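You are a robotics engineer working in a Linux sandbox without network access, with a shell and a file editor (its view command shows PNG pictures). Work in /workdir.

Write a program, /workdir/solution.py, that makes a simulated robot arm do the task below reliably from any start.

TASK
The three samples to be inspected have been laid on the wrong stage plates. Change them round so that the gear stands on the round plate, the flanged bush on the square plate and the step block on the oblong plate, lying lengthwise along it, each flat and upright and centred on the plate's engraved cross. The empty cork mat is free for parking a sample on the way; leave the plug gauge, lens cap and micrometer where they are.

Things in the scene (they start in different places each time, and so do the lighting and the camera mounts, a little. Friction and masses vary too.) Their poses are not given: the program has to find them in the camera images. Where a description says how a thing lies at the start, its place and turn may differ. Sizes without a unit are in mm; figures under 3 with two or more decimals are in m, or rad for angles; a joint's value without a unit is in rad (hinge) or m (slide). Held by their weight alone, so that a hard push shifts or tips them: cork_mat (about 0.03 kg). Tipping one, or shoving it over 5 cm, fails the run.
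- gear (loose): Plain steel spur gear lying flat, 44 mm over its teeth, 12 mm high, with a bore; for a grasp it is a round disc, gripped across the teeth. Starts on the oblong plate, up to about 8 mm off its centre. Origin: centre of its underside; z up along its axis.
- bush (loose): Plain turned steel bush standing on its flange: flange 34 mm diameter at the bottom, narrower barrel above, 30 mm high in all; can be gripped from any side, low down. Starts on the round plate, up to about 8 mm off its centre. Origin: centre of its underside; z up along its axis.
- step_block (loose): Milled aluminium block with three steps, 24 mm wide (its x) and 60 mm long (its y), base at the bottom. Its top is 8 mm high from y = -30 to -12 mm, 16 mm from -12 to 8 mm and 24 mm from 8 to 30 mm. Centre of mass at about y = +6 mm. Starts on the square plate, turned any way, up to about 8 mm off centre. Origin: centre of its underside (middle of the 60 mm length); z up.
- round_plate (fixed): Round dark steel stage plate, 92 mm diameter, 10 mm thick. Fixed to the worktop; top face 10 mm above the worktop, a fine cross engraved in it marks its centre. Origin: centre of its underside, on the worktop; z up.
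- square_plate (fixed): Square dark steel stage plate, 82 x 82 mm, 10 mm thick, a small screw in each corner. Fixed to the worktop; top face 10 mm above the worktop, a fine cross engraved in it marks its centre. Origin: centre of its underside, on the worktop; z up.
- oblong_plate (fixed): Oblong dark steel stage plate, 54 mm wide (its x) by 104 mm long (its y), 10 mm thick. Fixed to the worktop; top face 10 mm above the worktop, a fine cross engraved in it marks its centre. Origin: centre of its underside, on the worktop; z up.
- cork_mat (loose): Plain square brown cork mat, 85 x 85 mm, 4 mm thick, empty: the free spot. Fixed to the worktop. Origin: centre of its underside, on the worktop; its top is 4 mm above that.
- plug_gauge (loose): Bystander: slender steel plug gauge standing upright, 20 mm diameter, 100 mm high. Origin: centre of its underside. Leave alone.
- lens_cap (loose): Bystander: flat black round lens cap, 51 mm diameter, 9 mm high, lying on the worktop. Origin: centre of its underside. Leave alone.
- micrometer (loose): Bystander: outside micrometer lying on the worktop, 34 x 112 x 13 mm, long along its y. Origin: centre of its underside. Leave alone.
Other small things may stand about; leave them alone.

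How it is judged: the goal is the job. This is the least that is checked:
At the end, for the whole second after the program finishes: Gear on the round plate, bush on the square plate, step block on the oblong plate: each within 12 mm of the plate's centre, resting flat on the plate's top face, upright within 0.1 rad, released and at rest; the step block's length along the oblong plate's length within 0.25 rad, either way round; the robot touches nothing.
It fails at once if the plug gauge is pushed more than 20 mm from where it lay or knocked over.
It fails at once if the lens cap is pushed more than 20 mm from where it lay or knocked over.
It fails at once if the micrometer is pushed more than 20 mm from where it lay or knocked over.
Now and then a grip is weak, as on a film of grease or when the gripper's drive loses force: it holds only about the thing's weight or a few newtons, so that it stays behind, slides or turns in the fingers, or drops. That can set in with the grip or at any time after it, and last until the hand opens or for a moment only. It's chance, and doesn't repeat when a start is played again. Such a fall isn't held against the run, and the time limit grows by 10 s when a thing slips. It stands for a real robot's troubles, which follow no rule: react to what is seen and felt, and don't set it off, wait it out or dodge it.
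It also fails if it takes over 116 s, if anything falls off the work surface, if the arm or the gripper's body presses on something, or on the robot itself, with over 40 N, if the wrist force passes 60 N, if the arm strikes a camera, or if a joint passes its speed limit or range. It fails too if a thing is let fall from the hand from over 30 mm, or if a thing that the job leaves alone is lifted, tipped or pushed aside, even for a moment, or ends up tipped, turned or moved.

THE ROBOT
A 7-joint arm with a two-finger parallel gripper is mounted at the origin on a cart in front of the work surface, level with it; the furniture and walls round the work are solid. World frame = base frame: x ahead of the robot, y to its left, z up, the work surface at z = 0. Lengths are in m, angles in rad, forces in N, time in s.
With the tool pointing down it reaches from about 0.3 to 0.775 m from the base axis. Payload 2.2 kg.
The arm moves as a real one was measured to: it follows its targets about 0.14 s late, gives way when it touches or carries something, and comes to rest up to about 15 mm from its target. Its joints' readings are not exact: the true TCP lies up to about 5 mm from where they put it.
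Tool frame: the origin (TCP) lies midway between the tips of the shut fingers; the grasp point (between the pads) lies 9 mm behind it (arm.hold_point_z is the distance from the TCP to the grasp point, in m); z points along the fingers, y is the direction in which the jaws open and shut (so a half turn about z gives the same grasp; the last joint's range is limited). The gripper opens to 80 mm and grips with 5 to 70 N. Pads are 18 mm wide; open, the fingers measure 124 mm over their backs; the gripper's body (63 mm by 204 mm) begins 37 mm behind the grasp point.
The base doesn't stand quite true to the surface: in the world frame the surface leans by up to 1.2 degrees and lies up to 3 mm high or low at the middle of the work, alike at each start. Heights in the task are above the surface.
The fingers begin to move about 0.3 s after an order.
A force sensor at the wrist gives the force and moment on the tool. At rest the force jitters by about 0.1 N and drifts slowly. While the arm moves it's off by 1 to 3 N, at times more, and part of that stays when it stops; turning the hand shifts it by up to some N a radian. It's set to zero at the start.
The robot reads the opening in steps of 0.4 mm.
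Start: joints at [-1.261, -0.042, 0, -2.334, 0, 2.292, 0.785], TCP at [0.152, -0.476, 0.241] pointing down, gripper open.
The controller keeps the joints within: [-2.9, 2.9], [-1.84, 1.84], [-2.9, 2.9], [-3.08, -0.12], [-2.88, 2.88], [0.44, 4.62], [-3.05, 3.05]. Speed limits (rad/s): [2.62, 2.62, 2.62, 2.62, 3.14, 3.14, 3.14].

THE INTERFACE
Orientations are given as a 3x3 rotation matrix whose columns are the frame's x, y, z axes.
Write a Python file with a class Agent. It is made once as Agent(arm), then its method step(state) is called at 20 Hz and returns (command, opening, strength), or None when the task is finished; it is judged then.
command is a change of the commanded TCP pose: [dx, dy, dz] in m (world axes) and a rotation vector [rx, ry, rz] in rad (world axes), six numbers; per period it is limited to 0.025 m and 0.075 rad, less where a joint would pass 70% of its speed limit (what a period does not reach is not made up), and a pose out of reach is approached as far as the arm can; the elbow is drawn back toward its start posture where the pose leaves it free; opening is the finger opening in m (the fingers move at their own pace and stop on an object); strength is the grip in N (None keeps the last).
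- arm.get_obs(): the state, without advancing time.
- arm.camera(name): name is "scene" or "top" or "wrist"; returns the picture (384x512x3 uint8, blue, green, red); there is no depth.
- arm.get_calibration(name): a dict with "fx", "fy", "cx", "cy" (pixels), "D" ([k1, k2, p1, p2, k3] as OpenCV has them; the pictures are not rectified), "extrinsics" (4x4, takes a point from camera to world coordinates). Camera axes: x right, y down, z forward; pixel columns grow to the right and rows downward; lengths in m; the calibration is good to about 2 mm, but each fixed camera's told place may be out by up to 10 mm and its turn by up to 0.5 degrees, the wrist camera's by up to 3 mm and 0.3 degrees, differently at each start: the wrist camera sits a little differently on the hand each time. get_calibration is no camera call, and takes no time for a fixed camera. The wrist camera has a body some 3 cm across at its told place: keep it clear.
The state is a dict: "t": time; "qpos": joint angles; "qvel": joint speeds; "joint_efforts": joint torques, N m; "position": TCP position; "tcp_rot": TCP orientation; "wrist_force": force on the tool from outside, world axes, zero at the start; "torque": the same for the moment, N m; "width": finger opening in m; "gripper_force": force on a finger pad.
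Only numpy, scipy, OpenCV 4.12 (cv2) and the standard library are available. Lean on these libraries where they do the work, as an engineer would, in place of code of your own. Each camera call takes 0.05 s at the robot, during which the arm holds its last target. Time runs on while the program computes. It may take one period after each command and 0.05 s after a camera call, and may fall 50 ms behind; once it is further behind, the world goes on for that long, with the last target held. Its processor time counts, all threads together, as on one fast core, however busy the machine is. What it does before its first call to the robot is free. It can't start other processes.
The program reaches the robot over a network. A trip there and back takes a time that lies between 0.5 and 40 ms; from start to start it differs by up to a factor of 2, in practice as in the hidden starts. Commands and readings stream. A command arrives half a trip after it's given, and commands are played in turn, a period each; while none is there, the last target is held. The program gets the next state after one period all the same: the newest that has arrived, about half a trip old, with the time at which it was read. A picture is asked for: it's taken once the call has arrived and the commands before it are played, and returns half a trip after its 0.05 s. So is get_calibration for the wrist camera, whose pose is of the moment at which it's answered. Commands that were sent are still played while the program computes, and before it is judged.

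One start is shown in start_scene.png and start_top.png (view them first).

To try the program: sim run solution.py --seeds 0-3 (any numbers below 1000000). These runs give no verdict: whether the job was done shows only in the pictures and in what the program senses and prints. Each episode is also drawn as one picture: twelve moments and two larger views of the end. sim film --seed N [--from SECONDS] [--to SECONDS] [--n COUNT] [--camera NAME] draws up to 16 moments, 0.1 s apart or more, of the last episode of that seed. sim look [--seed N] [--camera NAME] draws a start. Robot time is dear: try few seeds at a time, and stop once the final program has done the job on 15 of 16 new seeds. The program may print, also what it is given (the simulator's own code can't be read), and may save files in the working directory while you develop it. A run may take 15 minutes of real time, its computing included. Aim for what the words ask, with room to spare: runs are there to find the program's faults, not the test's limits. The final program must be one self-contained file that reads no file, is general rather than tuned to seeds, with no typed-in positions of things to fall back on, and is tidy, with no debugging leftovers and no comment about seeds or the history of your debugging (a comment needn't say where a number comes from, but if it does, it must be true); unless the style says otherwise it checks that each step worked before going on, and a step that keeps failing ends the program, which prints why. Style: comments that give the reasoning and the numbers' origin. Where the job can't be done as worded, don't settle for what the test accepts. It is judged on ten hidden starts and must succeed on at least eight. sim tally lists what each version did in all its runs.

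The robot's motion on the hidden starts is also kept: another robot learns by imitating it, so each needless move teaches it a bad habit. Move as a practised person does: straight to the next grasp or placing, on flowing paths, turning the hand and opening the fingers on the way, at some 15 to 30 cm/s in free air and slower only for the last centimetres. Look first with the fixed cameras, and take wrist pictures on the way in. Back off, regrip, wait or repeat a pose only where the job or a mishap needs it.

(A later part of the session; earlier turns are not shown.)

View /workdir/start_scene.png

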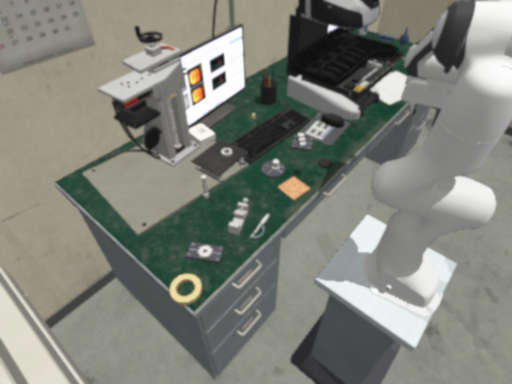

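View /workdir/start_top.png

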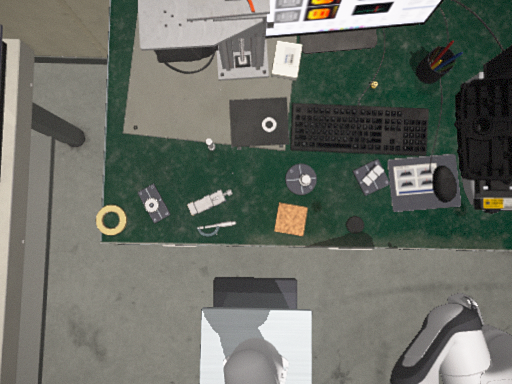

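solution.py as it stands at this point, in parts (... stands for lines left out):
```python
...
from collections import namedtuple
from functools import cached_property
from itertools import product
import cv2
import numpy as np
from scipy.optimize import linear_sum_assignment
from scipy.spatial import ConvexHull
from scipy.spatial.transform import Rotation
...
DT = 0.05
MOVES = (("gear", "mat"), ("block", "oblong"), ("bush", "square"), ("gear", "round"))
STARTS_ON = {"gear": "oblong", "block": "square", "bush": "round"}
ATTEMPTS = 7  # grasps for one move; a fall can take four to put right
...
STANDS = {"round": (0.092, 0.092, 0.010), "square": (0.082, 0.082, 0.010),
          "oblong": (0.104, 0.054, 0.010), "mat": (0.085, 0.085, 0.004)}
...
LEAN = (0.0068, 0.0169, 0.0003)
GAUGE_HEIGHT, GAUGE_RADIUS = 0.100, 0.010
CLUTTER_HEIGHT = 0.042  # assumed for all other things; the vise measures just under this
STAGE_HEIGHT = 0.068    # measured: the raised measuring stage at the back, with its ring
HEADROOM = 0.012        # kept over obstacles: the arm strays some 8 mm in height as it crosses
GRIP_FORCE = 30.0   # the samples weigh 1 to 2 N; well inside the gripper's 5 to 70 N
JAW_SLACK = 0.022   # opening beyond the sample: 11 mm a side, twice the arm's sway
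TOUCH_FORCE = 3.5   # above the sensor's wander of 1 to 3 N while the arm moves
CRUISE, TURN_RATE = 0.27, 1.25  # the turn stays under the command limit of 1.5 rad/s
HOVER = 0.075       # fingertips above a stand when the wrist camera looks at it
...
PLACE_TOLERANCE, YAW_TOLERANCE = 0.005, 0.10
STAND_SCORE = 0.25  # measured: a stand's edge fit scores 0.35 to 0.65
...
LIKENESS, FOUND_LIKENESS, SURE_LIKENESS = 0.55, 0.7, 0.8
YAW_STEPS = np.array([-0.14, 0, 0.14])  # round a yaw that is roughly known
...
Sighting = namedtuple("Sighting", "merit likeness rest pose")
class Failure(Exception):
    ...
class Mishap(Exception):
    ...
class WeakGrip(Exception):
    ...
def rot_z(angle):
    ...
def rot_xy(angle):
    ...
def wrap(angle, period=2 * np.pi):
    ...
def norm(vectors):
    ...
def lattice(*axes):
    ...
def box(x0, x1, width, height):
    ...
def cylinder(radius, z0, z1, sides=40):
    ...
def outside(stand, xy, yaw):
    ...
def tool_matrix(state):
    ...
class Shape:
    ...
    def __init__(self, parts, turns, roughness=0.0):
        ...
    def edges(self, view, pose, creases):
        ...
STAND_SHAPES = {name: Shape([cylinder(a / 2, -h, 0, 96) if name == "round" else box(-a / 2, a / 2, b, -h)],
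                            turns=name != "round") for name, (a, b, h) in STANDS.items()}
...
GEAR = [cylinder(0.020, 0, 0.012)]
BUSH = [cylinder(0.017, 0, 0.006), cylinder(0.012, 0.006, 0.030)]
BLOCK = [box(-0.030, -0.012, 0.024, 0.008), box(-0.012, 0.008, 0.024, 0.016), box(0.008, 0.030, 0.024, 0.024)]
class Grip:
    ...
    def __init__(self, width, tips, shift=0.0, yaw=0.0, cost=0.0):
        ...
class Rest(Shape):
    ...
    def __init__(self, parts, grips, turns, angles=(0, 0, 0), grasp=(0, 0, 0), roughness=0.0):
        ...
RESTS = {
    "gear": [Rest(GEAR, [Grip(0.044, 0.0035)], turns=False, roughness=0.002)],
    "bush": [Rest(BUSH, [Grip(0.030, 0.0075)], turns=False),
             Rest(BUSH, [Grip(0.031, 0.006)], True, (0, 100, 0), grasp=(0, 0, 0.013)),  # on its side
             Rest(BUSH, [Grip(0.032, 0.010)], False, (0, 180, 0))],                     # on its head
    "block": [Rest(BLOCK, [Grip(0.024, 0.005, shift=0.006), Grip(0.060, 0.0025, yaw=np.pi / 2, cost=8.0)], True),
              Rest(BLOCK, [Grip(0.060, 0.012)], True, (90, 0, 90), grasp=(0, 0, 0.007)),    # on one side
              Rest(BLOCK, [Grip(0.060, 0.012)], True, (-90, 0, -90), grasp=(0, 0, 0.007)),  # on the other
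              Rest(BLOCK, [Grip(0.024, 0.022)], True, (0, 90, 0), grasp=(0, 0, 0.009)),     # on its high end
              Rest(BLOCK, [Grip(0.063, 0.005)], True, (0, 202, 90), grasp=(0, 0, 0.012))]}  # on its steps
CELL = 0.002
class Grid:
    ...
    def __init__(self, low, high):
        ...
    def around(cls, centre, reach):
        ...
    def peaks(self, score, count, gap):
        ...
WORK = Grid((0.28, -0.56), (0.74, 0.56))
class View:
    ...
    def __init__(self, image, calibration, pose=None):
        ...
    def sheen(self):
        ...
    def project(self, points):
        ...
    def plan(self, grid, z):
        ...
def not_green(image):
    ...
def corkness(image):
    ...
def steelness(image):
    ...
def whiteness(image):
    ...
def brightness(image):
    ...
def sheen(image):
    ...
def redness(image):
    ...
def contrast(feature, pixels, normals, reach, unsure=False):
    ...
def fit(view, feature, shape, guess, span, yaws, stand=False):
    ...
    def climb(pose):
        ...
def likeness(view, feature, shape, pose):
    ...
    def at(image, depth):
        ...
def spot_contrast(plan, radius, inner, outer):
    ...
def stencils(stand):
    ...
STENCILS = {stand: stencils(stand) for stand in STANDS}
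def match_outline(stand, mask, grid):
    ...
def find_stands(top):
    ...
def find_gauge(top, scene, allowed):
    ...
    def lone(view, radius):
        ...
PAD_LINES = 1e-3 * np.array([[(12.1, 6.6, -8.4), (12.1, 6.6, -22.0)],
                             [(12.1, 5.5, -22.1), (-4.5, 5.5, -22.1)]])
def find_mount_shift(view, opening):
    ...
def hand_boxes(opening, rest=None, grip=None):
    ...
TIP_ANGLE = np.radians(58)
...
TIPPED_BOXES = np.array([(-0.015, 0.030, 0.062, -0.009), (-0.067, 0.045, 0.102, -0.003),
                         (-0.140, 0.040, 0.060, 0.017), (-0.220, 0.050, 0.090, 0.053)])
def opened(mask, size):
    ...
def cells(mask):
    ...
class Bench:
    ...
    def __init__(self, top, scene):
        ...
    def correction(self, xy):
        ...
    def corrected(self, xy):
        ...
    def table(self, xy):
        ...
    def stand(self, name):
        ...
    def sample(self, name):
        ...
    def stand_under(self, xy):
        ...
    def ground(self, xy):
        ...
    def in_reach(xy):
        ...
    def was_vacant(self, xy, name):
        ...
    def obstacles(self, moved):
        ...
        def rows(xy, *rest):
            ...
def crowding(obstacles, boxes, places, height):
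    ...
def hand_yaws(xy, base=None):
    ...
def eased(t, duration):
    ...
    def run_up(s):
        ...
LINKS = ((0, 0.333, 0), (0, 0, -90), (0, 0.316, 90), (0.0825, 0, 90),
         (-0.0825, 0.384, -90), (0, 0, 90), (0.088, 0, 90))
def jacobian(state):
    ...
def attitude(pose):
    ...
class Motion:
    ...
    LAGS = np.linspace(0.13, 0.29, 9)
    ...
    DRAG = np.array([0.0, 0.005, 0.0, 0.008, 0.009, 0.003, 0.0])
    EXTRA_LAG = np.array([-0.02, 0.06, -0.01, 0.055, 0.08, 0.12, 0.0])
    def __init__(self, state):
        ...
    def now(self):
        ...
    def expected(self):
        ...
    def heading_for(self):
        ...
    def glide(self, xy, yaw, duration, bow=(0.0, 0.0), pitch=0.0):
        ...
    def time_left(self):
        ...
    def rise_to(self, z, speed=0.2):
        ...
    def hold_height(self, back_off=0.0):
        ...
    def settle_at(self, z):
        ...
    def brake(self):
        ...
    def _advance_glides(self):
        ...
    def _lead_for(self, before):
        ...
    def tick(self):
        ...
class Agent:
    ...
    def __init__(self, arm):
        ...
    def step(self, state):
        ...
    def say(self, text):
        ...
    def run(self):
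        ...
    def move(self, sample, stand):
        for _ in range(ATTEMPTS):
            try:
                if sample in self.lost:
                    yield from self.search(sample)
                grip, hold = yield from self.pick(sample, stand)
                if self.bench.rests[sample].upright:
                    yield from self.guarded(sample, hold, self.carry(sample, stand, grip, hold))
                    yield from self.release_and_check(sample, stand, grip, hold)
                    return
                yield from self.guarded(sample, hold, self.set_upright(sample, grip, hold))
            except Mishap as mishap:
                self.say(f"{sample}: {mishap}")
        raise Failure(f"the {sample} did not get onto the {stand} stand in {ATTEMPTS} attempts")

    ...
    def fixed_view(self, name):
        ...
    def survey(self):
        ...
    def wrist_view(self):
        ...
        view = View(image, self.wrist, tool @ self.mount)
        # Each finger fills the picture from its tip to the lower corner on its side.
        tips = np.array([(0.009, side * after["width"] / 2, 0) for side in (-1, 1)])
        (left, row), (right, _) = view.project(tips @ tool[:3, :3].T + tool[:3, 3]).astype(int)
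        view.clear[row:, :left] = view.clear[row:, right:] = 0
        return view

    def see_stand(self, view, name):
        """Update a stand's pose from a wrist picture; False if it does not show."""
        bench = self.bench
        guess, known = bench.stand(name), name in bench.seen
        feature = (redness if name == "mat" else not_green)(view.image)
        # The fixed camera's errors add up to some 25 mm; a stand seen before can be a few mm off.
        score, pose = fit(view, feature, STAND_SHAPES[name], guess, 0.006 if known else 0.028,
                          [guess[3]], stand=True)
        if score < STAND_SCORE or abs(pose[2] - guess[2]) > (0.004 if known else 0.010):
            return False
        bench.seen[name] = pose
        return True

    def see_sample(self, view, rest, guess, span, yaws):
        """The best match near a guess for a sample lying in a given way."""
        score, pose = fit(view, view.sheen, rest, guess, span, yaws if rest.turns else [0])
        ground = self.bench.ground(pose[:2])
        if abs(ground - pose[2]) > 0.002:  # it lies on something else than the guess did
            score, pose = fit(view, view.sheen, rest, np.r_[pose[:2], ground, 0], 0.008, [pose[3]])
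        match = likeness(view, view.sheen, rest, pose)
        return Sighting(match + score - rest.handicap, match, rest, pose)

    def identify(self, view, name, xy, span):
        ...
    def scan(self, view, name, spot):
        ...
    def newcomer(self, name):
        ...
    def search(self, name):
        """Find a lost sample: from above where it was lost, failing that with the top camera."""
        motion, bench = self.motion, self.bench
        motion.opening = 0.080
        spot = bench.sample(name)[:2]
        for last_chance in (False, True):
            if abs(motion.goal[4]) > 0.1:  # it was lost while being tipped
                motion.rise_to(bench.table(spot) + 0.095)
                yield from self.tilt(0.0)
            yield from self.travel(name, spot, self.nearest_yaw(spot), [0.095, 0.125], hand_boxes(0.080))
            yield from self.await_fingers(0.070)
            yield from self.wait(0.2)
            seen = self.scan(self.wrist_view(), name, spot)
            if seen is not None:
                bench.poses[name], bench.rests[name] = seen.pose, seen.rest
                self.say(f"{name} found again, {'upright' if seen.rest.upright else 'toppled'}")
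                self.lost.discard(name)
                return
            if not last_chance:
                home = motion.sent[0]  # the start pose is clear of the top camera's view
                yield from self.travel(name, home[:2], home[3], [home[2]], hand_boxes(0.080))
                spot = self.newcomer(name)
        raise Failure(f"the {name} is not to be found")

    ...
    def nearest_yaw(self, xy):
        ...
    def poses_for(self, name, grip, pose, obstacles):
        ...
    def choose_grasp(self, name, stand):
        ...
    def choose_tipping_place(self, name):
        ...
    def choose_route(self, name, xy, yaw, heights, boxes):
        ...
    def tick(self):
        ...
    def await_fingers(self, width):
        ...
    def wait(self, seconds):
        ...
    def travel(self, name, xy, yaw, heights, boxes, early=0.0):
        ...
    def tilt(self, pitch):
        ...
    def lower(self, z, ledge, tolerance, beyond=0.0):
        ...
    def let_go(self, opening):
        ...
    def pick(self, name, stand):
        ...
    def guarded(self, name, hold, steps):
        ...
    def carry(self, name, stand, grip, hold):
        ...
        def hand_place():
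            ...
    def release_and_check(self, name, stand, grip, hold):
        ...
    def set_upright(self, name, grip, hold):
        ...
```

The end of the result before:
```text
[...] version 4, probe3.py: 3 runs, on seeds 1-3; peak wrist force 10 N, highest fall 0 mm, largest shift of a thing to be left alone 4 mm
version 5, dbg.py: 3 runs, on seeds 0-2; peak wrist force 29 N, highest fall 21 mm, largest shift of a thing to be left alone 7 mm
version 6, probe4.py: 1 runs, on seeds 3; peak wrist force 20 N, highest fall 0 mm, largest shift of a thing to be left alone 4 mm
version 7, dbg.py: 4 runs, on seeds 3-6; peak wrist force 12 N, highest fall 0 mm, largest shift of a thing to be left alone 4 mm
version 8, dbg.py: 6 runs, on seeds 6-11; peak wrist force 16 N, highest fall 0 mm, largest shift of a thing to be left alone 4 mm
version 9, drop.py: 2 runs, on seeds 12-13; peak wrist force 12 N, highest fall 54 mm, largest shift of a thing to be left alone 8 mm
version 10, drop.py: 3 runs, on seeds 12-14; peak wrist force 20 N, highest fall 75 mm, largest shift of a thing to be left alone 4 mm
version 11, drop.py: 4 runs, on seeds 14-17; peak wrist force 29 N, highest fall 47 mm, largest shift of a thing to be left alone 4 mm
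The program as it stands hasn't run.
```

```bash
cd /workdir && sed -n 1092,1300p solution.py
```

```text
        while motion.time_left() > 0.3:
            yield from self.tick()

    def lower(self, z, ledge, tolerance, beyond=0.0):
        """Go down to height z, ever slower, and up to `beyond` further; True on touching.

        The hand stays `ledge` above z until it is within `tolerance` of its
        place. The stop is timed on the readings, as the joints stick and slip.
        """
        motion, forces = self.motion, []
        for period in range(round(6 / DT)):
            now, left = motion.now(), motion.heading_for()[2] - z
            forces.append(motion.state["wrist_force"][2])
            # Against the force a moment ago, since the sensor's zero moves with the arm.
            pressed = forces[-1] - np.median(forces[-14:])
            if pressed > (TOUCH_FORCE if now[2] - z < 0.015 else 2 * TOUCH_FORCE):
                # Take back the commands still under way and 3 mm more, or the
                # fingers would drop onto the stand as they open.
                motion.learning[2:] = 0
                motion.hold_height(back_off=np.clip(now[2] - (z + left), 0, 0.02) + 0.003)
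                return True
            if left < 0.001 - beyond:
                motion.settle_at(z - beyond)
                return False
            aligned = norm((now - motion.goal)[:2]) < tolerance and abs(now[3] - motion.goal[3]) < 0.06
            if period * DT > 2 and norm((now - motion.goal)[:2]) > 0.012:
                motion.hold_height()
                raise Failure("the arm does not reach the place it is sent to")
            speed = np.clip(3.5 * left, 0.03, 0.16)
            # After 2 s more waiting would not help; the checks that follow judge the result.
            if not aligned and left > ledge - 0.004 and period * DT < 2:
                speed = np.clip(5.0 * (left - ledge), 0.004, speed)
            motion.rise_to(z - 0.05, speed)
            yield from self.tick()
        motion.hold_height()
        raise Failure("the arm does not come down")

    def let_go(self, opening):
        self.held_width, self.motion.opening = None, opening
        yield from self.await_fingers(min(self.motion.state["width"] + 0.005, opening - 0.002))

    def pick(self, name, stand):
        """Grasp a sample; returns the grip and the sample's pose in the hand."""
        motion, bench, rest = self.motion, self.bench, self.bench.rests[name]
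        grip, yaw = self.choose_grasp(name, stand)
        motion.opening = grip.opening
        guess = bench.sample(name)
        yield from self.travel(name, guess[:2], yaw, [0.010 + HOVER, 0.125], hand_boxes(grip.opening), early=0.1)

        motion.rise_to(guess[2] + HOVER - 0.02, 0.08)
        yield from self.wait(0.15)
        yield from self.await_fingers(grip.opening - 0.003)
        view, under = self.wrist_view(), bench.stand_under(guess[:2])
        if under and not self.see_stand(view, under) and under not in bench.seen:
            raise Mishap(f"the {under} stand does not show in the wrist picture")
        guess = bench.sample(name)
        guess[2] = bench.ground(guess[:2])
        seen = self.see_sample(view, rest, guess, 0.012, lattice([guess[3]], [0, np.pi], YAW_STEPS).sum(1))
        if seen.likeness < LIKENESS:
            self.lost.add(name)
            raise Mishap("it is not where it was expected")
        pose = bench.poses[name] = seen.pose
        if rest.turns:
            yaw += wrap(pose[3] + grip.yaw - yaw, np.pi)
        motion.glide(pose[:2] + rot_xy(pose[3]) @ (grip.shift, 0), yaw, 0.4)

        ledge = rest.height - grip.tips + 0.005
        touched = yield from self.lower(pose[2] + grip.tips, ledge, (grip.opening - grip.width) / 2 - 0.005)
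        if touched and motion.now()[2] > pose[2] + rest.height - 0.002:
            self.lost.add(name)
            raise Mishap("the fingers met something on the way down")

        motion.opening, settled = 0.0, 0
        for _ in range(round(1.5 / DT)):
            width = motion.state["width"]
            yield from self.tick()
            if motion.state["gripper_force"] > 3:
                motion.learning[:] = 0
            if width < grip.opening - 0.004:
                settled = settled + 1 if abs(motion.state["width"] - width) < 0.0005 else 0
            if settled == 2:
                break
        width, force = motion.state["width"], motion.state["gripper_force"]
        if abs(width - grip.width) > 0.005 or force < 0.5 * GRIP_FORCE:
            yield from self.let_go(grip.opening)
            self.lost.add(name)
            raise Mishap(f"bad grasp: {1e3 * width:.0f} mm wide, {force:.0f} N")
        self.held_width, self.lifted_from = width, motion.now()

        # Closing has centred the sample between the jaws and squared it to them.
        now = motion.now()
        along = ((pose - now[:4])[:2] @ rot_xy(now[3]))[0]
        quarters = round((pose[3] - now[3]) / (np.pi / 2)) * rest.turns
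        return grip, np.array([along, 0, pose[2] - now[2], quarters * np.pi / 2])

    def guarded(self, name, hold, steps):
        """Run steps with a sample in the hand, and note where it is if it gets away."""
        motion, bench = self.motion, self.bench
        try:
            try:
                yield from steps
                return
            except WeakGrip:
                # Better to put it back and grip afresh than to drop it on the way.
                origin, self.lifted_from = self.lifted_from, None
                motion.brake()
                motion.hold_height()
                motion.glide(origin[:2], origin[3], 0.5)
                yield from self.lower(origin[2], 0.006, 0.005)
                yield from self.let_go(min(0.080, self.held_width + JAW_SLACK))
        except Mishap:
            # A falling sample keeps pace with the hand, so it lands about under it.
            now = motion.now()
            bench.poses[name] = np.r_[now[:2], bench.ground(now[:2]), now[3] + hold[3]]
            self.lost.add(name)
            motion.brake()
            raise
        raise Mishap("the grip went weak on lifting, so it was put back")

    def carry(self, name, stand, grip, hold):
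        """Take the held sample to a stand and lower it until it touches."""
        motion, bench, rest = self.motion, self.bench, self.bench.rests[name]
        places, cost = self.poses_for(name, grip, bench.stand(stand), bench.obstacles(name))
        yaw = places[(cost + 0.5 * np.abs(places[:, 2] - motion.goal[3])).argmin(), 2]

        def hand_place():
            target = bench.stand(stand)
            turned = yaw + wrap(target[3] - hold[3] - yaw, np.pi) if rest.turns else yaw
            return target[:2] - rot_xy(turned) @ hold[:2], turned

        # The sample's underside passes over plates, over clutter, with the
        # hand's body over the gauge, or over everything.
        heights = grip.tips + np.array([0.042, 0.058, 0.075, 0.115])
        yield from self.travel(name, *hand_place(), heights, hand_boxes(grip.width, rest, grip), early=0.1)
        self.lifted_from = None
        motion.rise_to(min(motion.goal[2], bench.stand(stand)[2] - hold[2] + 0.025), 0.08)
        yield from self.wait(0.15)
        # The held sample hides part of the stand; if too much, its earlier pose serves.
        self.see_stand(self.wrist_view(), stand)
        motion.glide(*hand_place(), 0.4)
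        touched = yield from self.lower(bench.stand(stand)[2] - hold[2], 0.005, 0.0035, beyond=0.015)
        if not touched:
            raise Failure(f"the {stand} stand is not felt where it was seen")

    def release_and_check(self, name, stand, grip, hold):
        """Let go, and see on the way up how the sample stands."""
        motion, bench, rest = self.motion, self.bench, self.bench.rests[name]
        yield from self.let_go(grip.opening)
        now, top = motion.now(), bench.stand(stand)[2]
        guess = bench.poses[name] = np.r_[now[:2] + rot_xy(now[3]) @ hold[:2], top, now[3] + hold[3]]
        motion.learning[:] = 1
        motion.rise_to(top + HOVER)
        while motion.ref[2] < top + HOVER - 0.018:
            yield from self.tick()

        # Stand and sample come from one picture, so the camera's pose does not enter the miss.
        view = self.wrist_view()
        self.see_stand(view, stand)
        target = bench.stand(stand)
        guess[2] = target[2]
        seen = self.see_sample(view, rest, guess, 0.012, guess[3] + YAW_STEPS)
        if seen.likeness < SURE_LIKENESS:
            seen = self.identify(view, name, guess[:2], 0.016)
        if seen.likeness < LIKENESS or not seen.rest.upright:
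            self.lost.add(name)
            raise Mishap("it is not standing where it was set down")
        pose = bench.poses[name] = seen.pose
        miss, skew = norm((pose - target)[:2]), abs(wrap(pose[3] - target[3], np.pi)) * rest.turns
        report = f"{1e3 * miss:.1f} mm from the centre of the {stand} stand"
        if rest.turns:
            report += f", {skew:.3f} rad askew"
        # A parked sample need only lie safely on the mat.
        if miss > (0.020 if stand == "mat" else PLACE_TOLERANCE) or skew > YAW_TOLERANCE:
            raise Mishap(report)
        self.say(f"{name} set down {report}")

    def set_upright(self, name, grip, hold):
        """Tip a toppled sample over an empty plate and let it fall onto its base.

        Held the wrong way round for that, it is laid down ready for a better grasp.
        """
        motion, bench, rest = self.motion, self.bench, self.bench.rests[name]
        stand, yaw = self.choose_tipping_place(name)
        target, pitch = bench.stand(stand), -TIP_ANGLE if np.cos(hold[3]) > 0 else 0.0
        in_hand = np.vstack([rest.foot, rest.corners]) @ rot_z(hold[3]).T + hold[:3]
        in_world = attitude([0, 0, 0, yaw, pitch, 0]).apply(in_hand)
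        # Turning and tilting at once could swing the wrist through its singular pose.
        yield from self.travel(name, target[:2] - in_world[0, :2], yaw, [0.085, 0.13],
                               hand_boxes(grip.width, rest, grip), early=0.3)
        self.lifted_from = None
        yield from self.tilt(pitch)
        yield from self.lower(target[2] - in_world[1:, 2].min(), 0.008, 0.005, beyond=0.006)
        yield from self.let_go(0.080)
        yield from self.await_fingers(min(0.078, grip.width + 0.025))
        motion.learning[:] = 1
        motion.rise_to(target[2] + HOVER + 0.01)
        yield from self.wait(0.35)
        yield from self.tilt(0.0)
        bench.poses[name] = target.copy()
        self.lost.add(name)
        self.say(f"{name} {'tipped over' if pitch else 'turned round'} on the {stand} stand")
```

```bash
cd /workdir && cat > ed9.py <<'EOF'
exec(open('edlib.py').read())
rep('''                    yield from self.search(sample)
                grip, hold''','''                    yield from self.search(sample)
                    if self.placed(sample, stand):  # it slipped out just where it belongs
                        return
                grip, hold''')
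rep('''                    yield from self.release_and_check(sample, stand, grip, hold)
                    return
                yield from self.guarded(sample, hold, self.set_upright(sample, grip, hold))
''','''                    yield from self.release(sample, stand, grip, hold)
                    if self.placed(sample, stand):
                        return
                else:
                    yield from self.guarded(sample, hold, self.set_upright(sample, grip, hold))
''')
rep('''    # Looking

''','''    def placed(self, name, stand):
        """Whether a sample, as last seen, stands well enough on a stand."""
        rest, pose, target = self.bench.rests[name], self.bench.sample(name), self.bench.stand(stand)
        if not rest.upright or self.bench.stand_under(pose[:2]) != stand:
            return False
        miss, skew = norm((pose - target)[:2]), abs(wrap(pose[3] - target[3], np.pi)) * rest.turns
        self.say(f"{name} is {1e3 * miss:.1f} mm from the centre of the {stand} stand"
                 + (f", {skew:.3f} rad askew" if rest.turns else ""))
        # A parked sample need only lie safely on the mat.
        return miss < (0.020 if stand == "mat" else PLACE_TOLERANCE) and skew < YAW_TOLERANCE

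    # Looking

''')
between('''    def see_stand(self, view, name):''','''    def see_sample(''','''    def fit_stand(self, view, name):
        """A stand's pose in a wrist picture; None if it does not show."""
        guess = self.bench.stand(name)
        feature = (redness if name == "mat" else not_green)(view.image)
        # The fixed camera's errors add up to some 25 mm; a stand seen before can be a few mm off.
        score, pose = fit(view, feature, STAND_SHAPES[name], guess, 0.006 if name in self.bench.seen else 0.028,
                          [guess[3]], stand=True)
        return pose if score > STAND_SCORE and abs(pose[2] - guess[2]) < 0.010 else None

    def see_stand(self, view, name):
        """Update a stand's pose from a wrist picture, unless that belies its known height."""
        pose, seen = self.fit_stand(view, name), self.bench.seen
        if pose is not None and abs(pose[2] - seen.get(name, pose)[2]) < 0.004:
            seen[name] = pose

    def anchor(self, view, name):
        """Correct a picture's camera place by a known stand in it.

        A sample's miss measured in that picture is then free of the camera's errors.
        """
        pose = self.fit_stand(view, name)
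        if pose is not None:
            view.eye += (self.bench.stand(name) - pose)[:3]

''')
rep('''            seen = self.scan(self.wrist_view(), name, spot)
''','''            view, under = self.wrist_view(), bench.stand_under(spot)
            if under in bench.seen:
                self.anchor(view, under)
            seen = self.scan(view, name, spot)
''')
rep('''        if under and not self.see_stand(view, under) and under not in bench.seen:
            raise Mishap(f"the {under} stand does not show in the wrist picture")
''','''        if under:
            self.see_stand(view, under)
            if under not in bench.seen:
                raise Mishap(f"the {under} stand does not show in the wrist picture")
''')
between('''    def release_and_check(''','''    def set_upright(''','''    def release(self, name, stand, grip, hold):
        """Let go, and see from the top of the lift how the sample stands."""
        motion, bench, rest = self.motion, self.bench, self.bench.rests[name]
        yield from self.let_go(grip.opening)
        now, top = motion.now(), bench.stand(stand)[2]
        guess = bench.poses[name] = np.r_[now[:2] + rot_xy(now[3]) @ hold[:2], top, now[3] + hold[3]]
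        motion.learning[:] = 1
        motion.rise_to(top + HOVER)
        while motion.ref[2] < top + HOVER - 0.006:  # at full speed the picture would be blurred
            yield from self.tick()

        view = self.wrist_view()
        self.anchor(view, stand)
        seen = self.see_sample(view, rest, guess, 0.012, guess[3] + YAW_STEPS)
        if seen.likeness < SURE_LIKENESS:
            seen = self.identify(view, name, guess[:2], 0.016)
        if seen.likeness < LIKENESS or not seen.rest.upright:
            self.lost.add(name)
            raise Mishap("it is not standing where it was set down")
        bench.poses[name] = seen.pose

''')
rep("speed = np.clip(3.5 * left, 0.03, 0.16)","speed = np.clip(3.5 * left, 0.027, 0.16)")
save()
EOF
python3 ed9.py && cat solution.py dbg_tail.py > dbg.py && sim run dbg.py --seeds 12 ; sim run dbg.py --seeds 4
```

```text
seed 12: ran (36.76 s, 0.23 s of it while the program computed)
  peaks (forces smoothed over 0.04 s; joint_speed as a share of its limit): {'wrist_N': 13.5, 'joint_speed': 0.37}
  printed:
      0.0 s     route [0.566 0.297] yaw -1.20 h 0.085 bow [-0.  0.]
            fit oblong 0.59 d=[  2.9  -7.4   0.  -20. ] z 19.2
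            see 0.96 d=[-2.  1.  0.]
      5.3 s     lowered touch=False dz=7.2 err=[  0.5  -0.5   0.2 -12.9  -0.1]
      6.0 s     hold [ 0.  0. -4.] w=42.9
      6.0 s     route [ 0.457 -0.079] yaw -0.75 h 0.079 bow [-0.04  0.01]
            fit mat 0.54 d=[  3.   -1.9   1.2 -13.8] z 7.4
      9.8 s     lowered touch=True dz=-1.4 err=[-0.7 -0.2  0.5 -0.5 -0.8]
            fit mat 0.67 d=[-0.8 -0.2  0.6  0. ] z 8.0
            see 1.00 d=[ 1.8 -0.4  0. ]
     10.9 s  gear is 2.6 mm from the centre of the mat stand
     10.9 s     route [0.561 0.026] yaw 0.11 h 0.085 bow [-0.  0.]
            fit square 0.61 d=[-2.7  0.7 -2.4 10. ] z 13.2
            see 0.98 d=[0.  0.8 0. ]
     13.2 s     lowered touch=False dz=6.3 err=[ 0.4 -0.8  9.8  3.3 -6.5]
     13.9 s     hold [-0.2  0.  -3.1] w=59.9
     13.9 s     route [0.567 0.292] yaw -0.75 h 0.077 bow [-0.04  0.  ]
            fit oblong 0.43 d=[-0.4  0.8  0.   5. ] z 19.2
     17.4 s     lowered touch=True dz=-0.8 err=[ 1.6 -0.1  0.1 -3.6  1.7]
            fit oblong 0.60 d=[-0.4  0.4 -1.2  0. ] z 18.0
            see 0.95 d=[ 0.6 -0.8  0. ]
     18.6 s  block is 2.2 mm from the centre of the oblong stand, 0.000 rad askew
     18.6 s     route [ 0.538 -0.34 ] yaw -1.35 h 0.125 bow [ 0. -0.]
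            fit round 0.53 d=[ 1.7 -5.7 -0.6  0. ] z 7.9
            see 0.93 d=[-1.4  2.6  0. ]
     22.9 s     lowered touch=False dz=7.3 err=[ 0.7  1.8 -6.1 10.8  6.1]
     23.6 s     hold [-0.5  0.  -8.2] w=29.9
     23.6 s     route [0.559 0.03 ] yaw -0.15 h 0.082 bow [-0.  0.]
            fit square 0.52 d=[ 0.4 -0.3  0.6  0. ] z 13.8
     27.3 s     lowered touch=True dz=0.1 err=[ 1.2 -1.8  9.7 -6.1 -8.6]
            fit square 0.59 d=[-0.7  0.5 -0.6  0. ] z 13.2
            see 0.95 d=[ 0.  -0.8  0. ]
     28.3 s  bush is 2.5 mm from the centre of the square stand
     28.3 s     route [ 0.462 -0.082] yaw -0.15 h 0.085 bow [ 0. -0.]
            fit mat 0.68 d=[-0.4  0.7 -0.6  0. ] z 6.8
            see 1.00 d=[-0.2  0.6  0. ]
     30.4 s     lowered touch=False dz=6.8 err=[0.7 1.2 5.3 6.  3.6]
     31.1 s     hold [ 0.1  0.  -5. ] w=42.9
     31.1 s     route [ 0.532 -0.344] yaw -1.35 h 0.046 bow [0. 0.]
            fit round 0.30 d=[-0.4  0.2  0.   0. ] z 7.9
     33.9 s     lowered touch=True dz=1.3 err=[ 0.3  0.5 -5.7  5.8  6.6]
            fit round 0.52 d=[-0.3  0.1  0.6  0. ] z 8.5
            see 0.94 d=[0.4 2.6 0. ]
     34.9 s  gear is 3.1 mm from the centre of the round stand
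     35.4 s  done: all three samples checked on their plates
    /workdir/data/run_5870043676700.pkl
seed 12 drawn, picture: /workdir/pics/film_54_12.png
1 run
seed 4: ran (34.58 s, 0.26 s of it while the program computed)
  peaks (forces smoothed over 0.04 s; joint_speed as a share of its limit): {'wrist_N': 11.41, 'joint_speed': 0.34}
  printed:
      0.0 s     route [0.559 0.241] yaw -0.30 h 0.085 bow [-0.  0.]
            fit oblong 0.56 d=[ 10.1  -1.9  -0.6 -38.8] z 17.6
            see 0.98 d=[0.2 0.  0. ]
      5.2 s     lowered touch=False dz=6.6 err=[  0.4  -0.8   4.5  -8.5 -10.8]
      5.9 s     hold [-0.7  0.  -4.1] w=42.9
      5.9 s     route [ 0.427 -0.104] yaw -0.30 h 0.062 bow [ 0. -0.]
            fit mat 0.50 d=[ 2.2 -3.9  1.2 48.7] z 6.0
      9.4 s     lowered touch=True dz=-1.0 err=[ 0.5  0.1  0.3 -3.6  0.1]
            fit mat 0.62 d=[-0.9 -0.3 -0.6  0. ] z 5.4
            see 1.00 d=[ 2.8 -0.2  0. ]
     10.5 s  gear is 4.2 mm from the centre of the mat stand
     10.5 s     route [0.525 0.022] yaw -0.60 h 0.085 bow [-0.  0.]
            fit square 0.61 d=[ 1.1 -0.9 -1.2 48.7] z 13.2
            see 0.96 d=[-1.   0.6  0. ]
     12.6 s     lowered touch=False dz=6.9 err=[ 0.1  0.2 -0.8  4.7 -2.1]
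     13.3 s     hold [-0.2  0.  -3.5] w=59.9
     13.3 s     route [0.574 0.238] yaw -0.14 h 0.077 bow [-0.  0.]
            fit oblong 0.42 d=[-0.6  0.   0.   5. ] z 17.6
     16.4 s     lowered touch=True dz=-0.2 err=[ 1.5 -0.6  4.3 -6.6 -4. ]
            fit oblong 0.59 d=[-0.4  0.5 -1.2  0. ] z 16.4
            see 0.98 d=[-0.4 -0.6  0. ]
     17.6 s  block is 2.0 mm from the centre of the oblong stand, 0.007 rad askew
     17.6 s     route [ 0.542 -0.325] yaw -0.90 h 0.085 bow [ 0. -0.]
            fit round 0.60 d=[ 3.  -4.7 -0.6  0. ] z 7.9
            see 0.98 d=[-1.6  2.2  0. ]
     21.2 s     lowered touch=False dz=7.8 err=[1.2 0.6 0.4 5.2 9.1]
     21.9 s     hold [-0.1  0.  -7.7] w=30.7
     21.9 s     route [0.521 0.025] yaw -0.45 h 0.050 bow [-0. -0.]
            fit square 0.40 d=[-0.1 -0.1  0.6  0. ] z 13.8
     25.2 s     lowered touch=True dz=-0.6 err=[ 1.5 -0.4  1.8 -6.6  1. ]
            fit square 0.56 d=[-0.3  0.9 -1.2  5. ] z 12.6
            see 0.98 d=[-0.2 -1.   0. ]
     26.3 s  bush is 2.6 mm from the centre of the square stand
     26.3 s     route [ 0.433 -0.108] yaw -0.45 h 0.085 bow [ 0. -0.]
            fit mat 0.62 d=[0. 0. 0. 0.] z 6.0
            see 1.00 d=[-0.2  0.   0. ]
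     28.3 s     lowered touch=False dz=5.5 err=[ 0.4  0.9  2.   9.2 -4.6]
     29.1 s     hold [-1.   0.  -5.3] w=42.9
     29.1 s     route [ 0.548 -0.333] yaw -0.90 h 0.046 bow [0. 0.]
            fit round 0.37 d=[-0.6  0.2  0.   0. ] z 7.9
     31.7 s     lowered touch=True dz=1.2 err=[ 0.6  1.3 -4.   1.2  3.8]
            fit round 0.59 d=[-0.2 -0.6 -0.6  0. ] z 7.3
            see 0.96 d=[-1.2  2.2  0. ]
     32.8 s  gear is 2.0 mm from the centre of the round stand
     33.2 s  done: all three samples checked on their plates
    /workdir/data/run_5915638573732.pkl
seed 4 drawn, picture: /workdir/pics/film_55_4.png
1 run
```

View /workdir/pics/film_54_12.png

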